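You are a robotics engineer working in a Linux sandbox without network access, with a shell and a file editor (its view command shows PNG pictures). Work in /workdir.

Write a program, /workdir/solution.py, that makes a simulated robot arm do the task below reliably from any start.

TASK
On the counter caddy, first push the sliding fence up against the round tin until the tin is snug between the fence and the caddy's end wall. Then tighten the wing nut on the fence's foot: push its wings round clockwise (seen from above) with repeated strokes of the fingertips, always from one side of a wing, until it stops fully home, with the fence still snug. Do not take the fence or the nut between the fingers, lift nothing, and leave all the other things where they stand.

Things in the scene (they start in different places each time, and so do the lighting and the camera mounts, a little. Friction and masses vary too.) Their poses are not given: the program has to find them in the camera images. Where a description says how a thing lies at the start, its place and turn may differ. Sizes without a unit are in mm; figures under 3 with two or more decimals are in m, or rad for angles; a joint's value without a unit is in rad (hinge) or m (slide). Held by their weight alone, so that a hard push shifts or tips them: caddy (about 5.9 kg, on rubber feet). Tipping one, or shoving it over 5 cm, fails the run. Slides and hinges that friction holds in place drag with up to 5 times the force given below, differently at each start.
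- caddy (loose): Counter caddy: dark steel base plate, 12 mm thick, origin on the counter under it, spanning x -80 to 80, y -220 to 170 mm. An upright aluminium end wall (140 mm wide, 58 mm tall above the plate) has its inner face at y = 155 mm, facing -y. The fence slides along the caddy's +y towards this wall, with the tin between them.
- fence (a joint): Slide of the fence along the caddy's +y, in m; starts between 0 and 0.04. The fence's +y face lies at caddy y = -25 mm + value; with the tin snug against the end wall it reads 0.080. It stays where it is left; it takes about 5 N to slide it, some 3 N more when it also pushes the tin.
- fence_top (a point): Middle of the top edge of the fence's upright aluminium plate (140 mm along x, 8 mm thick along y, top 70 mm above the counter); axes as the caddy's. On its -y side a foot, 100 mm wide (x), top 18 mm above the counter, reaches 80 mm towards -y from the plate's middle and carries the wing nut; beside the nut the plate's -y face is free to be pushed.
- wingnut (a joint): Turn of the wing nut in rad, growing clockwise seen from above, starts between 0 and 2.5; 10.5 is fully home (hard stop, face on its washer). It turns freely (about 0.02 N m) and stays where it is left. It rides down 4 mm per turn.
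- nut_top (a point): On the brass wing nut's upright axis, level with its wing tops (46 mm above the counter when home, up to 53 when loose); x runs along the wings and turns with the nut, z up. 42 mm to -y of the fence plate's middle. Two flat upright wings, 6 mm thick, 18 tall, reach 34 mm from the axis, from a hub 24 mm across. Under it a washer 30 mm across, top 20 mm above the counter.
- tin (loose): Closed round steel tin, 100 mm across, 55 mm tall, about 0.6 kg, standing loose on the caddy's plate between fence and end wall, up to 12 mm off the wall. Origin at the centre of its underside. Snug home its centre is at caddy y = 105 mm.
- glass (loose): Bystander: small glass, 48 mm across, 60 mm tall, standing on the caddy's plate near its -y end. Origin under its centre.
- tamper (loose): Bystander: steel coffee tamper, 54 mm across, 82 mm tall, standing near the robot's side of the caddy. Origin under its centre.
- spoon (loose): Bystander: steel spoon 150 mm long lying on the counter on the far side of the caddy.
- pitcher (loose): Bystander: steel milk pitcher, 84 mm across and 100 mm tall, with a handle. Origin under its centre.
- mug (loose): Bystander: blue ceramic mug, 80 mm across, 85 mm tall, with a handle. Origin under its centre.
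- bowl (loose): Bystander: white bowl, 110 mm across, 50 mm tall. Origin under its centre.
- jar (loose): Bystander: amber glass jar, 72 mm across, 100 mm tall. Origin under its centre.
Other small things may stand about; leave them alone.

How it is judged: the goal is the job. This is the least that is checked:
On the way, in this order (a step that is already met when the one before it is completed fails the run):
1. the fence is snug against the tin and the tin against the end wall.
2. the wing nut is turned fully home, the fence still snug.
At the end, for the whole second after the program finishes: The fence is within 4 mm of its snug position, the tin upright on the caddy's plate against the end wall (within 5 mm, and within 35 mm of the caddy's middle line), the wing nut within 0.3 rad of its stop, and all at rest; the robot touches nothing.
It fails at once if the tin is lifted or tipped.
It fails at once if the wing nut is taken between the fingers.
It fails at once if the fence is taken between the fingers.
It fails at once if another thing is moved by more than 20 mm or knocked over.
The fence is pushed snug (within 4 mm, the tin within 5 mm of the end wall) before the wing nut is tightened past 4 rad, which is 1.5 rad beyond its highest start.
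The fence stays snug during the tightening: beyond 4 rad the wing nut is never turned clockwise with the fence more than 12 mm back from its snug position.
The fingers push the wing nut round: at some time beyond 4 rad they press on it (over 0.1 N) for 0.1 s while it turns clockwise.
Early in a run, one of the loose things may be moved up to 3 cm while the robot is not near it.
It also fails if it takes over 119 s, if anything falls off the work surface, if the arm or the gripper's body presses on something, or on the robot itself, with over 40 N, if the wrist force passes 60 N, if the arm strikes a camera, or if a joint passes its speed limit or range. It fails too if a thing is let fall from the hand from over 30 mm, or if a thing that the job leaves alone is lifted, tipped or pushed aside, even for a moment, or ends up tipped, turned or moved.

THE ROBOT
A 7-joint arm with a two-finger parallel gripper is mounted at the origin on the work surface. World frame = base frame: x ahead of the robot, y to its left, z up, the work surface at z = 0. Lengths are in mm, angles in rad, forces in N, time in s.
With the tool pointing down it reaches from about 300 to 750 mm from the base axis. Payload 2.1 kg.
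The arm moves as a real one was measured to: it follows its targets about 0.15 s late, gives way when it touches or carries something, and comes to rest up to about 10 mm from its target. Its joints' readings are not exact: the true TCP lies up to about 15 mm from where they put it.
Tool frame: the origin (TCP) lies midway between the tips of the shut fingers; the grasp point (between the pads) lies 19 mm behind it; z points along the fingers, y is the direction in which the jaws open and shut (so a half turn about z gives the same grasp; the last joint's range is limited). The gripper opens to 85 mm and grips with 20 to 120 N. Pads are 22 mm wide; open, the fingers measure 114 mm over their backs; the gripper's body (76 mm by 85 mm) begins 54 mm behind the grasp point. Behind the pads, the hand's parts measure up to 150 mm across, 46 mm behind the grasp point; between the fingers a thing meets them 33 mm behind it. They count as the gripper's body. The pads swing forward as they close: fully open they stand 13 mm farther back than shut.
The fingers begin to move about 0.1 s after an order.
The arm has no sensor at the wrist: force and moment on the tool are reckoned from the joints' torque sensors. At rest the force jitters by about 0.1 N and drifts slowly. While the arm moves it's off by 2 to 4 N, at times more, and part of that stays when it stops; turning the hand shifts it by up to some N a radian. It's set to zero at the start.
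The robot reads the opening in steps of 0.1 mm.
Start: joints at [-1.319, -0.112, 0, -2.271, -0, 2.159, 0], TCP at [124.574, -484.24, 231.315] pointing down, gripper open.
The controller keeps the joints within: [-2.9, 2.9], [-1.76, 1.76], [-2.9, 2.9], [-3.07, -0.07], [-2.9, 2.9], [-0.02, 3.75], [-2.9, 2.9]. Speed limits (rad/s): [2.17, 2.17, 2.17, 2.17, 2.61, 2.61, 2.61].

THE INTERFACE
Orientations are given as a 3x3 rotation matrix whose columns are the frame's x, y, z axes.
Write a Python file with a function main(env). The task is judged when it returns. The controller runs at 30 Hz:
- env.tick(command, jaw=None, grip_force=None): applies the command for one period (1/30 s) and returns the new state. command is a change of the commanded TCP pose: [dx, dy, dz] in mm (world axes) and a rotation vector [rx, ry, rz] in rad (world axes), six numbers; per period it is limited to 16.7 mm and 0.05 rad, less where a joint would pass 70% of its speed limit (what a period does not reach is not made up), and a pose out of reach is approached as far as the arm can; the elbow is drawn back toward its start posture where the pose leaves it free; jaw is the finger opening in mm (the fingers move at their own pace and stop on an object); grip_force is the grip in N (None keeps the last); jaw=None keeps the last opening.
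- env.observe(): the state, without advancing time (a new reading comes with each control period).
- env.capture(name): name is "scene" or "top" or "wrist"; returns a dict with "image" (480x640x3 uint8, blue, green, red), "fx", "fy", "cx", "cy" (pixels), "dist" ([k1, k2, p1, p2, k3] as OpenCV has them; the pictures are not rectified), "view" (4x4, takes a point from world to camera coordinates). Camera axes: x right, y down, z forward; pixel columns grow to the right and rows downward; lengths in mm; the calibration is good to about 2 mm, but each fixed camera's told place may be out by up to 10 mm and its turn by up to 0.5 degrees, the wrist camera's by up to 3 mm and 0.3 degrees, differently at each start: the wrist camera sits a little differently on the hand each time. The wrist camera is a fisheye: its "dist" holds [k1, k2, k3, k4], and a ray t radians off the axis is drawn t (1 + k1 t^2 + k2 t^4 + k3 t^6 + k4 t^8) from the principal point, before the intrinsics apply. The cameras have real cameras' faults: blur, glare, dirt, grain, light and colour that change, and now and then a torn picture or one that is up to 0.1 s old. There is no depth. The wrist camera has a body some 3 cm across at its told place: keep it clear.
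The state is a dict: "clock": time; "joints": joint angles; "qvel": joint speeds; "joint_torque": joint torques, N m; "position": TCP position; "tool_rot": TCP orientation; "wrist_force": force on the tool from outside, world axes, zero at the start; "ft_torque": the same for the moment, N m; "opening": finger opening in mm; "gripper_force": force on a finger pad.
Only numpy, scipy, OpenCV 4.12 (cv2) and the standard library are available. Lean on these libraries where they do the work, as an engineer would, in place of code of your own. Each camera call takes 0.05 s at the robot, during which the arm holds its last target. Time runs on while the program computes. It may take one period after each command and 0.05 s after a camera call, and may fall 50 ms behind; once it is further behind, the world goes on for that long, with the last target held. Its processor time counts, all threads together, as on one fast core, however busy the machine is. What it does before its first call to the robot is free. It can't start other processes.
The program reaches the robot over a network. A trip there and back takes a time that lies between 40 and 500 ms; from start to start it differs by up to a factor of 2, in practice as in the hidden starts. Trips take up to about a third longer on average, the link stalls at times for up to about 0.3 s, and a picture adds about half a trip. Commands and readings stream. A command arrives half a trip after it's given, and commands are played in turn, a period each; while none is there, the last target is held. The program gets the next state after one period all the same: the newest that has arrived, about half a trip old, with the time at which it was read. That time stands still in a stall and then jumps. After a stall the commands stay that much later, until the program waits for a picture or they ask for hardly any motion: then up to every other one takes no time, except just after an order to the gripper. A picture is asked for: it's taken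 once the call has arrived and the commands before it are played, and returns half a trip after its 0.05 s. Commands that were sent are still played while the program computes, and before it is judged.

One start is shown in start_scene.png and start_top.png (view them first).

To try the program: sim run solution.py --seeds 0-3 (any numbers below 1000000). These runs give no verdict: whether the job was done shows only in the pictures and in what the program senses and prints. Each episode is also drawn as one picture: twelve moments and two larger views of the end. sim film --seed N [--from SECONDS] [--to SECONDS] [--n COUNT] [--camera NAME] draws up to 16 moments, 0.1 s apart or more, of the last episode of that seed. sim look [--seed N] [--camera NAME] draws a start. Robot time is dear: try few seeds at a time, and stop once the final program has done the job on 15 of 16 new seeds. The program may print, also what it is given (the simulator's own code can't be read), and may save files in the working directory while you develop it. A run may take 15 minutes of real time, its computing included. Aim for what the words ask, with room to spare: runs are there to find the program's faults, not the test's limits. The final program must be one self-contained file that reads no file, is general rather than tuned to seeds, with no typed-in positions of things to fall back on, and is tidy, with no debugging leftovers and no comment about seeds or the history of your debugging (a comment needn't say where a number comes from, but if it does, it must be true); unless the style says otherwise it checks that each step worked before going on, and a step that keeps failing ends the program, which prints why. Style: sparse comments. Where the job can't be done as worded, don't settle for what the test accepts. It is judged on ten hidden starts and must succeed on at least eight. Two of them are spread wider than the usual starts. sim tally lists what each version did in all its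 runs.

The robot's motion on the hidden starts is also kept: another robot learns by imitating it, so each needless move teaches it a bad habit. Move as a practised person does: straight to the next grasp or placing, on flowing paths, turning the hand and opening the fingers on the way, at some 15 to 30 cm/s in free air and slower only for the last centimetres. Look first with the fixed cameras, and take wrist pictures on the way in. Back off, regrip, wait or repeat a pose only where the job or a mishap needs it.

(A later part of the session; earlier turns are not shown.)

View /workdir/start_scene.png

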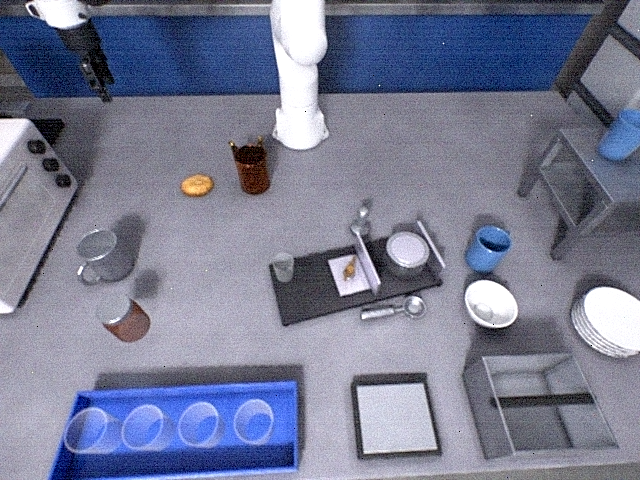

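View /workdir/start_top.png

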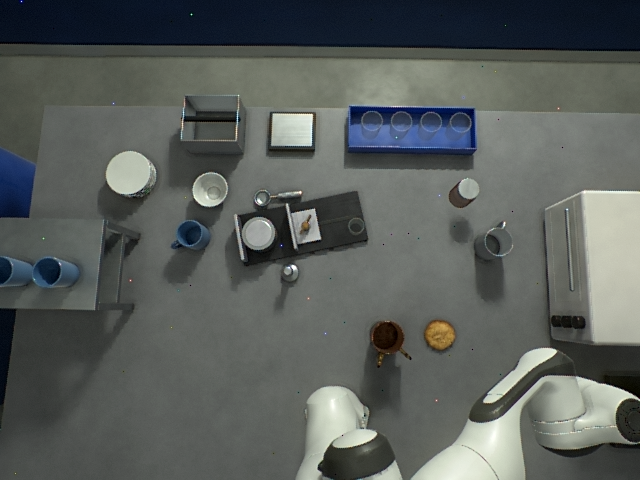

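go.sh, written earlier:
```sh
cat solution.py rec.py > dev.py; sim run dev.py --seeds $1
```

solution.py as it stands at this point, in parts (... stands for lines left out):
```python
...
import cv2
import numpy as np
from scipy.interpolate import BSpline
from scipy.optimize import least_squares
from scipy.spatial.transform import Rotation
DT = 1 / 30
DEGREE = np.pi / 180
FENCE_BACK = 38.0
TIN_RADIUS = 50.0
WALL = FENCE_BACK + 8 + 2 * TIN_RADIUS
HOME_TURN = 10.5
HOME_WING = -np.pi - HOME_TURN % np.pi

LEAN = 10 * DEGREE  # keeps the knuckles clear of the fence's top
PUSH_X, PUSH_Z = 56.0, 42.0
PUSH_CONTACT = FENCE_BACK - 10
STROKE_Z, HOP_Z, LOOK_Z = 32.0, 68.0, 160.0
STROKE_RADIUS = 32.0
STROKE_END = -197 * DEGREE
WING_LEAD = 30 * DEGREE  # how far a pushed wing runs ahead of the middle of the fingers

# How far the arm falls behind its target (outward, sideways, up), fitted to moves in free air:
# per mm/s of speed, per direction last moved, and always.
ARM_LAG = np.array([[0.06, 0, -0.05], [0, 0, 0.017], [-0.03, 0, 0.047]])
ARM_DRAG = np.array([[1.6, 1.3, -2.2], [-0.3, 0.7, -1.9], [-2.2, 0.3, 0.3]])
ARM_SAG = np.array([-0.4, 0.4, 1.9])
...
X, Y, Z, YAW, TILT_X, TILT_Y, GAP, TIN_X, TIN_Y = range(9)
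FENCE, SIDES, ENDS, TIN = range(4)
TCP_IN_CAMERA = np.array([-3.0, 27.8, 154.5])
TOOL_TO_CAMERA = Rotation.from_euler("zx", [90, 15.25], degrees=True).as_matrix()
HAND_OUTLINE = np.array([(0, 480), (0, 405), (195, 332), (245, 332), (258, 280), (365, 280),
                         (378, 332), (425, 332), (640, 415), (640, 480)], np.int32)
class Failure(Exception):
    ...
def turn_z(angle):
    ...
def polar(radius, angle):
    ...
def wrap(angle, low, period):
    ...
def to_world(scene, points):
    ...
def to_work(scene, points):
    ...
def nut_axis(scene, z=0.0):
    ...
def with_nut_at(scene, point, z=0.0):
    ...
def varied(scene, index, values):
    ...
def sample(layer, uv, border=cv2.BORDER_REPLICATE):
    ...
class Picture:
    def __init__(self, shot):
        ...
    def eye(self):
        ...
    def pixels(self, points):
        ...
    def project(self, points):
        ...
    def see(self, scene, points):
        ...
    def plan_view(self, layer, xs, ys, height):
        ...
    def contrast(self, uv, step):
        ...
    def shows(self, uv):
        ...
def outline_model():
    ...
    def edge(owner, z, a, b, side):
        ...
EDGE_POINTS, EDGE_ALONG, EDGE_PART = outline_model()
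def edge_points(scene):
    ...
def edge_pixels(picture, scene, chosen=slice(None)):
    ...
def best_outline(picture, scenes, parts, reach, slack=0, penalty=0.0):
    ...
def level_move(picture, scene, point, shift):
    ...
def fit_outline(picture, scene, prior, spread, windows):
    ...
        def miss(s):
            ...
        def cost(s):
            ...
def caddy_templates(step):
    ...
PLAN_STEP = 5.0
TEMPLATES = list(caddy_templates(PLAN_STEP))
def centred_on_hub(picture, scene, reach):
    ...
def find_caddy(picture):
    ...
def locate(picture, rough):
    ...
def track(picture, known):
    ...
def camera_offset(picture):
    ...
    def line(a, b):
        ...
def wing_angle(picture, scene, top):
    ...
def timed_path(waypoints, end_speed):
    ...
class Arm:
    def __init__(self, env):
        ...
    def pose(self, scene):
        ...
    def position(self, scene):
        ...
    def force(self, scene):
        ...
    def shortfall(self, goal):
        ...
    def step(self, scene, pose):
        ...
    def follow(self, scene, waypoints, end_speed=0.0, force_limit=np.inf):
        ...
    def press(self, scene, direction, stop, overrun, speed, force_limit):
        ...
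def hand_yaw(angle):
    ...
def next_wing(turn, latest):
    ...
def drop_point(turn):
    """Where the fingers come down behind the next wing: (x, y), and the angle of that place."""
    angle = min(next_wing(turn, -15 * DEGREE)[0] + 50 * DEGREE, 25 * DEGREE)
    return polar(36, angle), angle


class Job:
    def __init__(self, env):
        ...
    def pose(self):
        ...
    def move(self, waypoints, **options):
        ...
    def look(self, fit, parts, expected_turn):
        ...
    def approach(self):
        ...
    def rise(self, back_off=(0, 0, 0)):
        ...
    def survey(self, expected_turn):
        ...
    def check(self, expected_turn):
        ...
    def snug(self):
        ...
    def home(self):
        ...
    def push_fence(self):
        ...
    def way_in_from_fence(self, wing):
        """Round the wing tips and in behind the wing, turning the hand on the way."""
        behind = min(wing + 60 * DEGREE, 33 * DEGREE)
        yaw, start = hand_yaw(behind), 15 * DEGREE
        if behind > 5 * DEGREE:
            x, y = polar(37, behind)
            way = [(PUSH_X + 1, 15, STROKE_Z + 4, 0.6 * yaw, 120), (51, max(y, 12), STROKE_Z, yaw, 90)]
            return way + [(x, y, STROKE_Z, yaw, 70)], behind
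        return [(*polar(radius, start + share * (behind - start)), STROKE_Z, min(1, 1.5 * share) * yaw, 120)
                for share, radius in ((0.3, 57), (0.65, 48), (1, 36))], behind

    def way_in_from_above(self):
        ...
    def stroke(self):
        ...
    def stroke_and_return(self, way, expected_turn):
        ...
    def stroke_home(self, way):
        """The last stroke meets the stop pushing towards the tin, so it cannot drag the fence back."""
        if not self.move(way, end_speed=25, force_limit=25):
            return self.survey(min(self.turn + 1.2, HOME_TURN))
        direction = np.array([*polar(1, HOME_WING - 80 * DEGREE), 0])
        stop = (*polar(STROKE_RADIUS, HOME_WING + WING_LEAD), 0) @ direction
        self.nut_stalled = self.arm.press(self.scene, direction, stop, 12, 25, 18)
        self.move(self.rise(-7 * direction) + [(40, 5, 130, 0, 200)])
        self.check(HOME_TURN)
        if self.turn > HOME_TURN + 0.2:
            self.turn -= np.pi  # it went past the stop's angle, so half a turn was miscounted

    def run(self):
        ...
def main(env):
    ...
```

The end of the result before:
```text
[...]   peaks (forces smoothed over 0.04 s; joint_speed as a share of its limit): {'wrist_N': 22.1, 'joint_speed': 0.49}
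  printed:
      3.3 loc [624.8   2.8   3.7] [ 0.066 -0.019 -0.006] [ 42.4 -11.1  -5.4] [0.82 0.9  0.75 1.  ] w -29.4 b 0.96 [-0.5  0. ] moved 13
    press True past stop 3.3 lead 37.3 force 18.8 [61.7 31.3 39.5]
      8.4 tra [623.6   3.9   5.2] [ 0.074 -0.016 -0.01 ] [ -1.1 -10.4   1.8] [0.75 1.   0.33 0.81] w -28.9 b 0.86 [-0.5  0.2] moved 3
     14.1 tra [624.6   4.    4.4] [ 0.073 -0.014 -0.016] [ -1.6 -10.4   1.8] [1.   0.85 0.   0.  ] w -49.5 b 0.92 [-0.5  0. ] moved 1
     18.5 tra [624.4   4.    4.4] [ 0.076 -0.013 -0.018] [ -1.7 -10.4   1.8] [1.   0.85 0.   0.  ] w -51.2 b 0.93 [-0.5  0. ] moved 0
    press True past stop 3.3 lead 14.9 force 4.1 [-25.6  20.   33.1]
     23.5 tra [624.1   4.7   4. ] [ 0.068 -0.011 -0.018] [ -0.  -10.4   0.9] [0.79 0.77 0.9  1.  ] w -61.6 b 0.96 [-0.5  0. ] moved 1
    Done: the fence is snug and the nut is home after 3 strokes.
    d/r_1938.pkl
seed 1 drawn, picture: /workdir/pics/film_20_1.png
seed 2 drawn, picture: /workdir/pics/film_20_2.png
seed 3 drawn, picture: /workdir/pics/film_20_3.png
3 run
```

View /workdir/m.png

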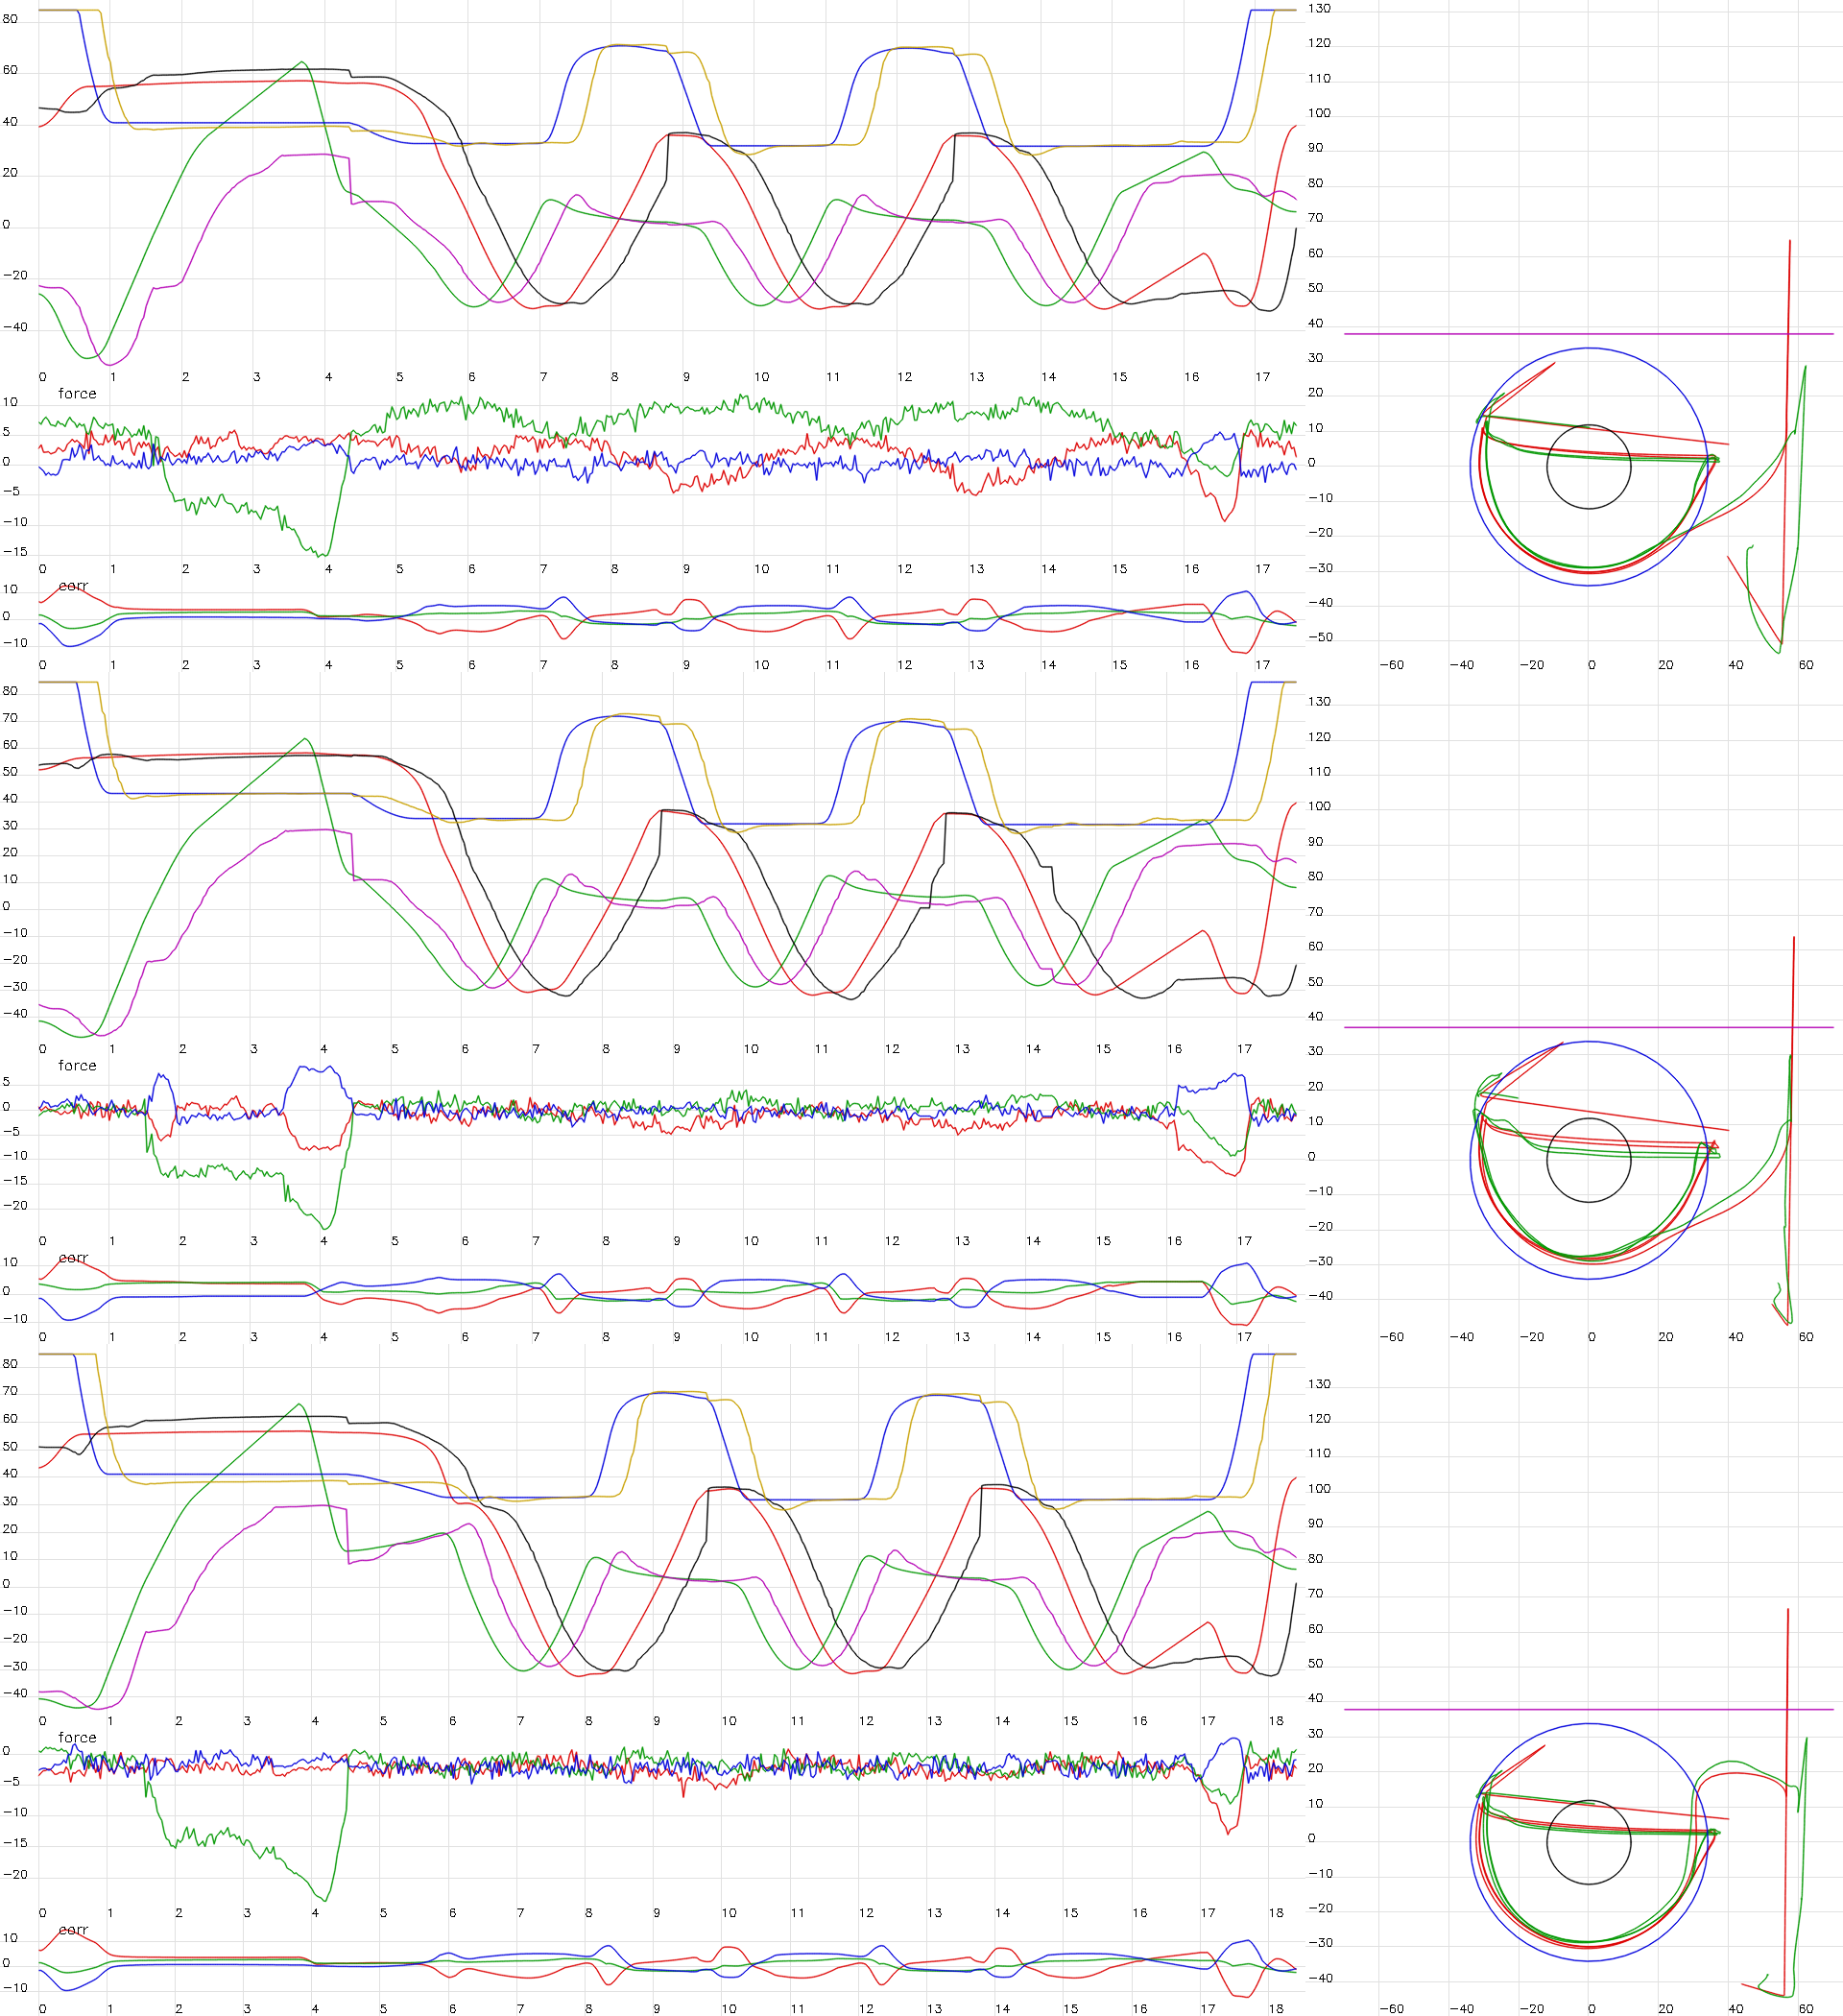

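```bash
cd /workdir; sed -i 's/STROKE_RADIUS = 32.0/STROKE_RADIUS = 33.5/; s/PUSH_X, PUSH_Z = 56.0/PUSH_X, PUSH_Z = 55.0/; s/HOME_WING - 80 \* DEGREE/HOME_WING - np.pi \/ 2/; s/behind = min(wing + 60 \* DEGREE/behind = min(wing + 50 * DEGREE/; s/return polar(36, angle), angle/return polar(37, angle), angle/' solution.py; sim film --seed 3 --from 6 --to 23 --n 16 --camera wrist
```

View /workdir/pics/film_20_3.png

```text
picture: /workdir/pics/part_1_3.png
```

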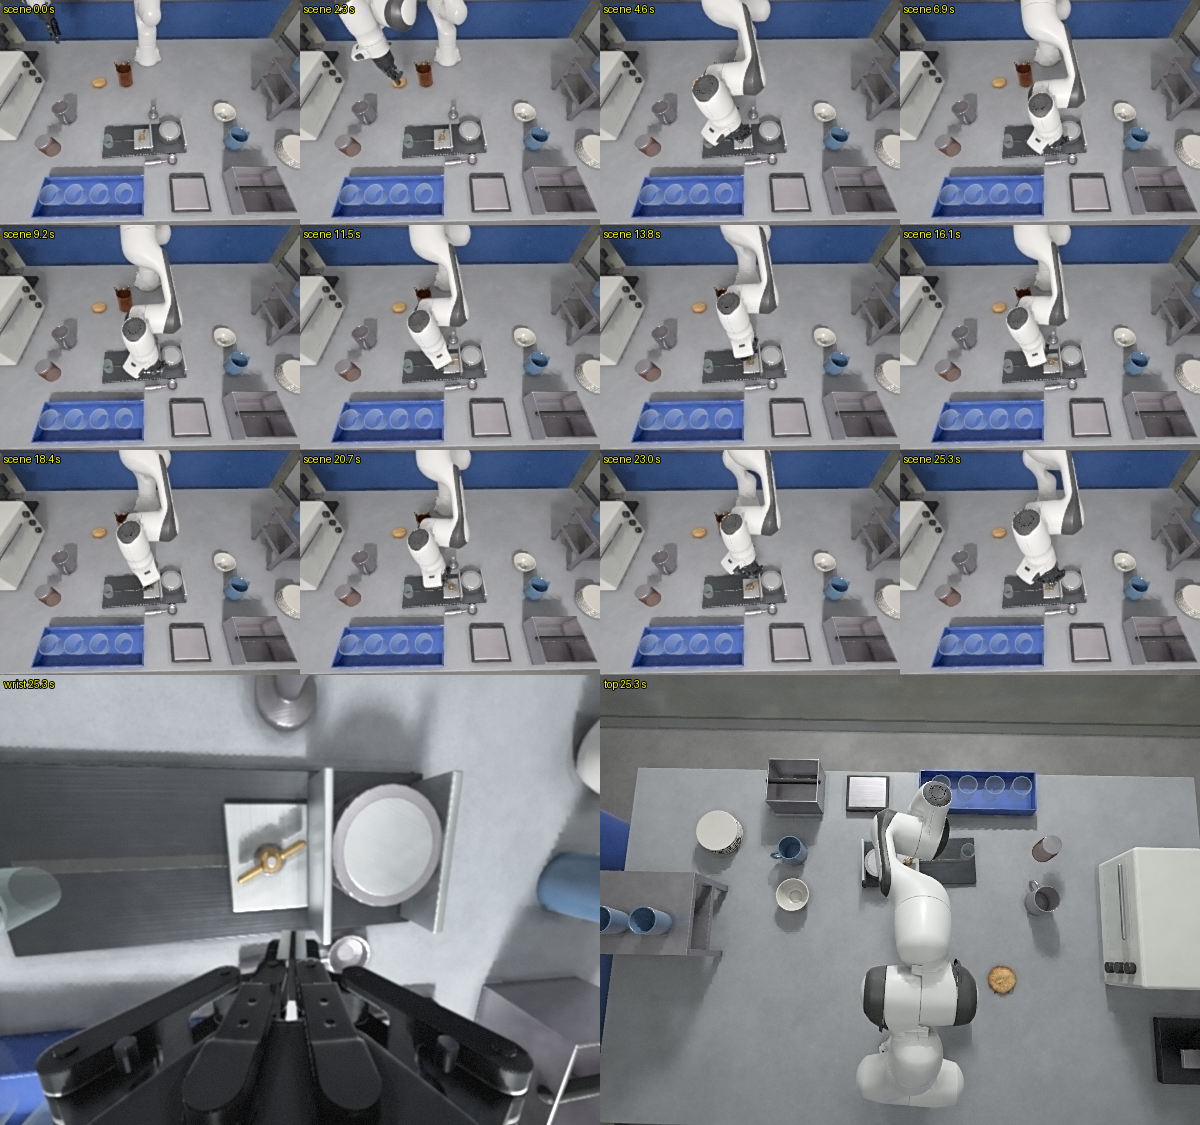

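View /workdir/pics/part_1_3.png

```bash
cd /workdir; sh go.sh 4-9 | grep -v drawn; sim tally | tail -4
```

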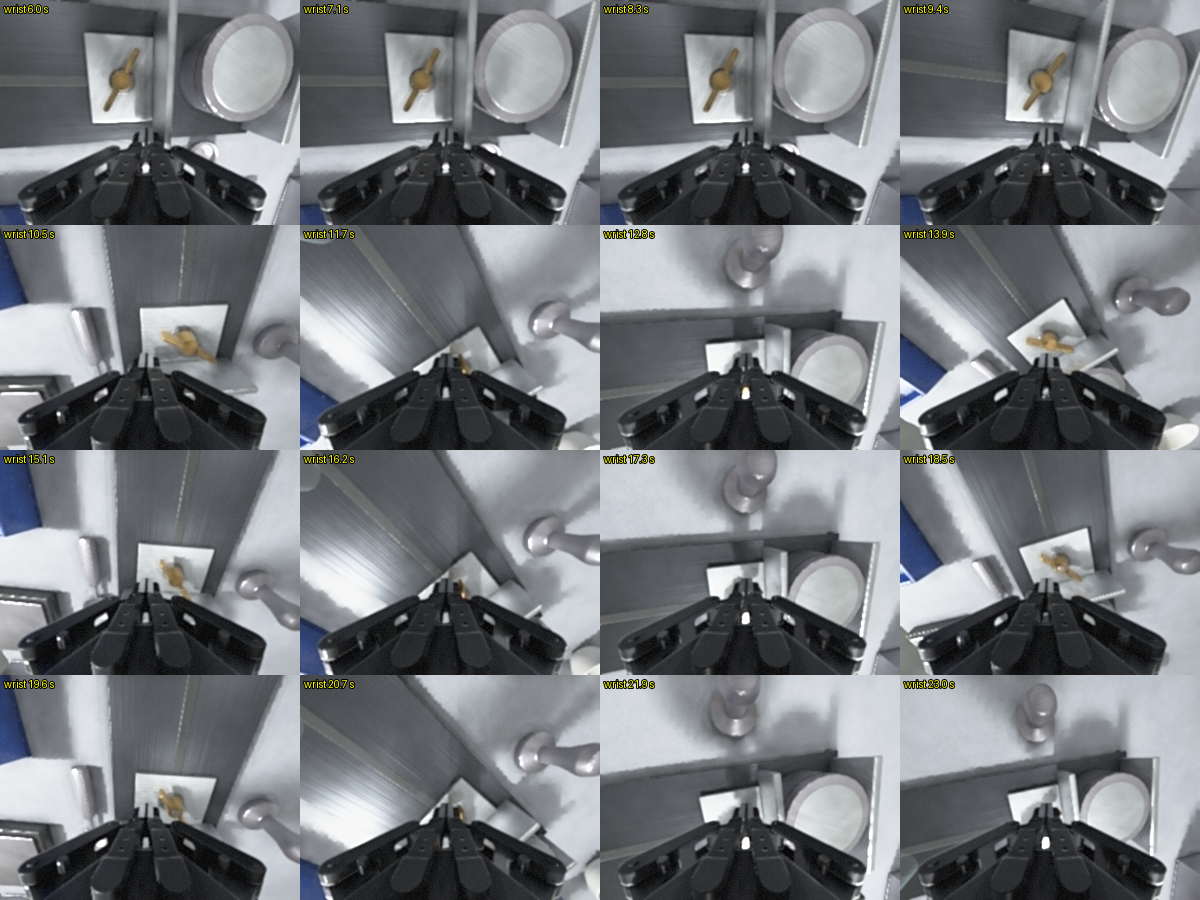

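```text
seed 4: ran (26.21 s)
  peaks (forces smoothed over 0.04 s; joint_speed as a share of its limit): {'wrist_N': 29.29, 'joint_speed': 0.5}
  printed:
      3.2 loc [540.5  64.3   1.8] [-0.28  -0.01  -0.015] [56.9  1.6 -6.6] [0.84 0.89 0.94 1.  ] w -38.3 b 0.96 [-0.5 -1.8] moved 22
    press True past stop 3.2 lead 39.2 force 22.8 [54.8 31.2 41.8]
      8.0 tra [540.5  65.2   2.1] [-0.271 -0.005 -0.025] [-1.5  2.8  2.3] [0.75 0.8  0.7  0.95] w -37.8 b 0.98 [-0.5 -1.4] moved 2
     13.9 tra [539.7  65.3   0. ] [-0.267 -0.005 -0.026] [-3.6  2.8  2.3] [1.   0.95 0.   0.  ] w -43.6 b 0.96 [-0.5 -1. ] moved 2
     18.6 tra [539.6  65.4   0. ] [-0.263 -0.004 -0.027] [-3.8  2.8  2.3] [0.83 0.95 0.   0.  ] w -44.4 b 0.97 [-0.5 -1.1] moved 0
    press True past stop 6.2 lead 18.9 force 12.3 [-25.5  25.   33.8]
     24.2 tra [541.   66.4   0.9] [-0.278 -0.003 -0.027] [-0.3  2.3  1.2] [0.79 0.94 0.9  1.  ] w -61.9 b 0.98 [-0.5 -1.2] moved 2
    Done: the fence is snug and the nut is home after 3 strokes.
    d/r_2390.pkl
seed 5: ran (25.13 s, 0.16 s of it while the program computed)
  peaks (forces smoothed over 0.04 s; joint_speed as a share of its limit): {'wrist_N': 25.79, 'joint_speed': 0.5}
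  printed:
      3.0 loc [534.5  32.1   2.3] [-0.139 -0.013 -0.007] [ 63.2 -12.5 -10.5] [0.88 0.97 0.89 1.  ] w -29.5 b 0.96 [ 0. -3.] moved 20
    press True past stop 2.2 lead 34.2 force 20.8 [58.1 30.2 41.5]
      7.9 tra [534.4  33.1   3.2] [-0.134 -0.01  -0.02 ] [ -1.1 -11.7   1.8] [0.75 1.   0.8  0.94] w -28.7 b 0.94 [ 0. -3.] moved 2
     13.6 tra [533.7  33.1   4.8] [-0.134 -0.016 -0.015] [ -1.9 -11.7   1.8] [0.83 0.55 0.   0.  ] w -47.2 b 0.92 [ 0. -3.] moved 1
     18.0 tra [533.9  33.1   4.8] [-0.132 -0.022 -0.013] [ -1.9 -11.7   1.8] [0.83 0.53 0.   0.  ] w -47.5 b 0.93 [ 0.1 -2.9] moved 0
    press True past stop 4.9 lead 17.9 force 8.4 [-26.   23.1  32.8]
     23.3 tra [535.   34.4   2.1] [-0.137 -0.011 -0.018] [  0.3 -11.9   0.7] [0.84 0.84 0.9  1.  ] w -61.7 b 0.95 [ 0. -3.] moved 1
    Done: the fence is snug and the nut is home after 3 strokes.
    d/r_1916.pkl
seed 6: ran (25.48 s, 0.07 s of it while the program computed)
  peaks (forces smoothed over 0.04 s; joint_speed as a share of its limit): {'wrist_N': 21.14, 'joint_speed': 0.51}
  printed:
      3.3 loc [532.5  79.7   4. ] [-0.077 -0.008 -0.019] [ 46.   -6.8 -35.7] [0.76 0.89 0.5  1.  ] w -65.0 b 0.90 [0.2 0.5] moved 17
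    press True past stop 1.7 lead 27.1 force 17.3 [56.4 29.7 41.2]
      8.1 tra [533.1  80.1   5.5] [-0.067 -0.004 -0.028] [-0.4 -5.8  1.9] [0.7 0.7 0.6 1. ] w -65.5 b 0.96 [0.1 0.2] moved 1
     13.2 tra [533.   80.1   5. ] [-0.059 -0.006 -0.031] [-0.4 -5.8  1.9] [0.91 0.85 0.   0.  ] w -44.8 b 0.93 [0.2 0.5] moved 0
     17.8 tra [532.7  80.1   4.6] [-0.055 -0.008 -0.033] [-0.7 -5.8  1.9] [0.91 0.85 0.   0.  ] w -44.5 b 0.92 [0.2 0.5] moved 0
    press True past stop 5.8 lead 20.0 force 7.3 [-23.1  19.8  34. ]
     23.5 tra [532.1  80.9   3.9] [-0.076 -0.003 -0.032] [ 0.4 -6.2  1. ] [0.79 0.84 0.8  1.  ] w -61.3 b 0.91 [0.2 0.5] moved 1
    Done: the fence is snug and the nut is home after 3 strokes.
    d/r_309.pkl
seed 7: ran (24.92 s)
  peaks (forces smoothed over 0.04 s; joint_speed as a share of its limit): {'wrist_N': 22.48, 'joint_speed': 0.51}
  printed:
      3.4 loc [529.1 184.3   4. ] [-0.178 -0.003 -0.022] [71.9 -5.6 -1.5] [0.84 0.91 0.94 1.  ] w 80.8 b 0.98 [-1.8  0. ] moved 15
    press True past stop 3.9 lead 31.1 force 16.6 [54.2 31.9 43.6]
      8.4 tra [529.6 185.9   5. ] [-0.17   0.003 -0.031] [-1.8 -4.5  2.6] [0.75 0.83 0.6  1.  ] w 80.7 b 0.93 [-1.8  0.4] moved 3
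     12.9 tra [528.9 186.    3.1] [-0.165  0.003 -0.031] [-2.7 -4.5  2.6] [0.73 0.95 0.   0.  ] w -41.4 b 0.95 [-1.8  0. ] moved 1
     17.7 tra [528.9 186.    3. ] [-0.166  0.003 -0.03 ] [-2.8 -4.5  2.6] [0.82 0.95 0.   0.  ] w -39.8 b 0.95 [-1.8  0. ] moved 0
    press True past stop 6.5 lead 15.8 force 6.6 [-24.9  24.7  34.2]
     23.1 tra [530.2 186.9   3.8] [-0.177  0.004 -0.03 ] [-0.4 -5.1  1.4] [0.83 0.9  0.9  1.  ] w -61.3 b 0.99 [-1.8  0. ] moved 2
    Done: the fence is snug and the nut is home after 3 strokes.
    d/r_1671.pkl
seed 8: ran (27.22 s)
  peaks (forces smoothed over 0.04 s; joint_speed as a share of its limit): {'wrist_N': 24.86, 'joint_speed': 0.48}
  printed:
      3.9 loc [615.8 227.1   3.9] [ 0.206 -0.003 -0.015] [ 66.1  -1.2 -31.5] [0.85 0.88 1.   1.  ] w -13.4 b 0.97 [-1.8  0.2] moved 13
    press True past stop 4.4 lead 39.4 force 19.9 [58.4 32.4 40.9]
      9.3 tra [615.4 228.    5. ] [ 0.219  0.004 -0.019] [-2.5 -0.1  2.7] [0.75 0.89 0.38 0.85] w -13.0 b 0.95 [-1.9  0.2] moved 3
     15.1 tra [615.2 228.    3.8] [ 0.22   0.004 -0.02 ] [-3.2 -0.1  2.7] [1.   0.95 0.   0.  ] w -46.8 b 0.97 [-1.8  0.2] moved 1
     19.8 tra [615.1 228.    3.7] [ 0.22   0.004 -0.02 ] [-3.5 -0.1  2.7] [1.   0.95 0.   0.  ] w -47.2 b 0.95 [-1.8  0.2] moved 0
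    press True past stop 5.9 lead 19.7 force 12.9 [-25.8  25.   32.7]
     25.3 tra [615.7 229.3   3.8] [ 0.209  0.007 -0.021] [-0.8 -0.8  1.4] [0.83 0.74 0.9  1.  ] w -61.3 b 0.98 [-1.8  0.2] moved 2
    Done: the fence is snug and the nut is home after 3 strokes.
    d/r_1386.pkl
seed 9: ran (25.71 s, 0.05 s of it while the program computed)
  peaks (forces smoothed over 0.04 s; joint_speed as a share of its limit): {'wrist_N': 16.91, 'joint_speed': 0.5}
  printed:
      3.3 loc [567.7   6.    4. ] [ 0.206 -0.022 -0.009] [48.7 10.2 -1.9] [0.96 0.87 0.87 1.  ] w -28.4 b 0.95 [0.5 0.5] moved 13
    press True past stop 0.7 lead 24.5 force 11.3 [61.4 28.7 39.4]
      7.6 tra [569.1   5.9   4.4] [ 0.217 -0.01  -0.018] [-0.9 10.5  1.4] [0.8  0.67 0.8  0.75] w -27.6 b 0.95 [ 0.5 -0.1] moved 1
     13.4 tra [568.7   5.8   7.2] [ 0.22  -0.013 -0.012] [ 0.  10.5  1.4] [0.58 0.85 0.   0.  ] w -48.6 b 0.85 [0.5 0. ] moved 1
     18.0 tra [568.7   5.8   7.7] [ 0.223 -0.013 -0.01 ] [ 0.1 10.5  1.4] [0.58 0.9  0.   0.  ] w -46.4 b 0.84 [0.5 0. ] moved 0
    press True past stop 5.4 lead 20.0 force 9.8 [-23.4  19.4  33.7]
     23.7 tra [569.3   6.4   4. ] [ 0.209 -0.012 -0.014] [-0.6  9.9  1.2] [0.88 0.65 0.9  0.9 ] w -61.7 b 0.93 [0.5 0. ] moved 1
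    Done: the fence is snug and the nut is home after 3 strokes.
    d/r_3087.pkl
6 run
version 4, air.py: 3 runs, on seeds 3-5; peak wrist force 1 N, highest fall 0 mm, largest shift of a thing to be left alone 0 mm
version 5, dev.py: 3 runs, on seeds 1-3; peak wrist force 26 N, highest fall 0 mm, largest shift of a thing to be left alone 0 mm
version 6, dev.py: 6 runs, on seeds 4-9; peak wrist force 29 N, highest fall 0 mm, largest shift of a thing to be left alone 0 mm
The program as it stands hasn't run.
```

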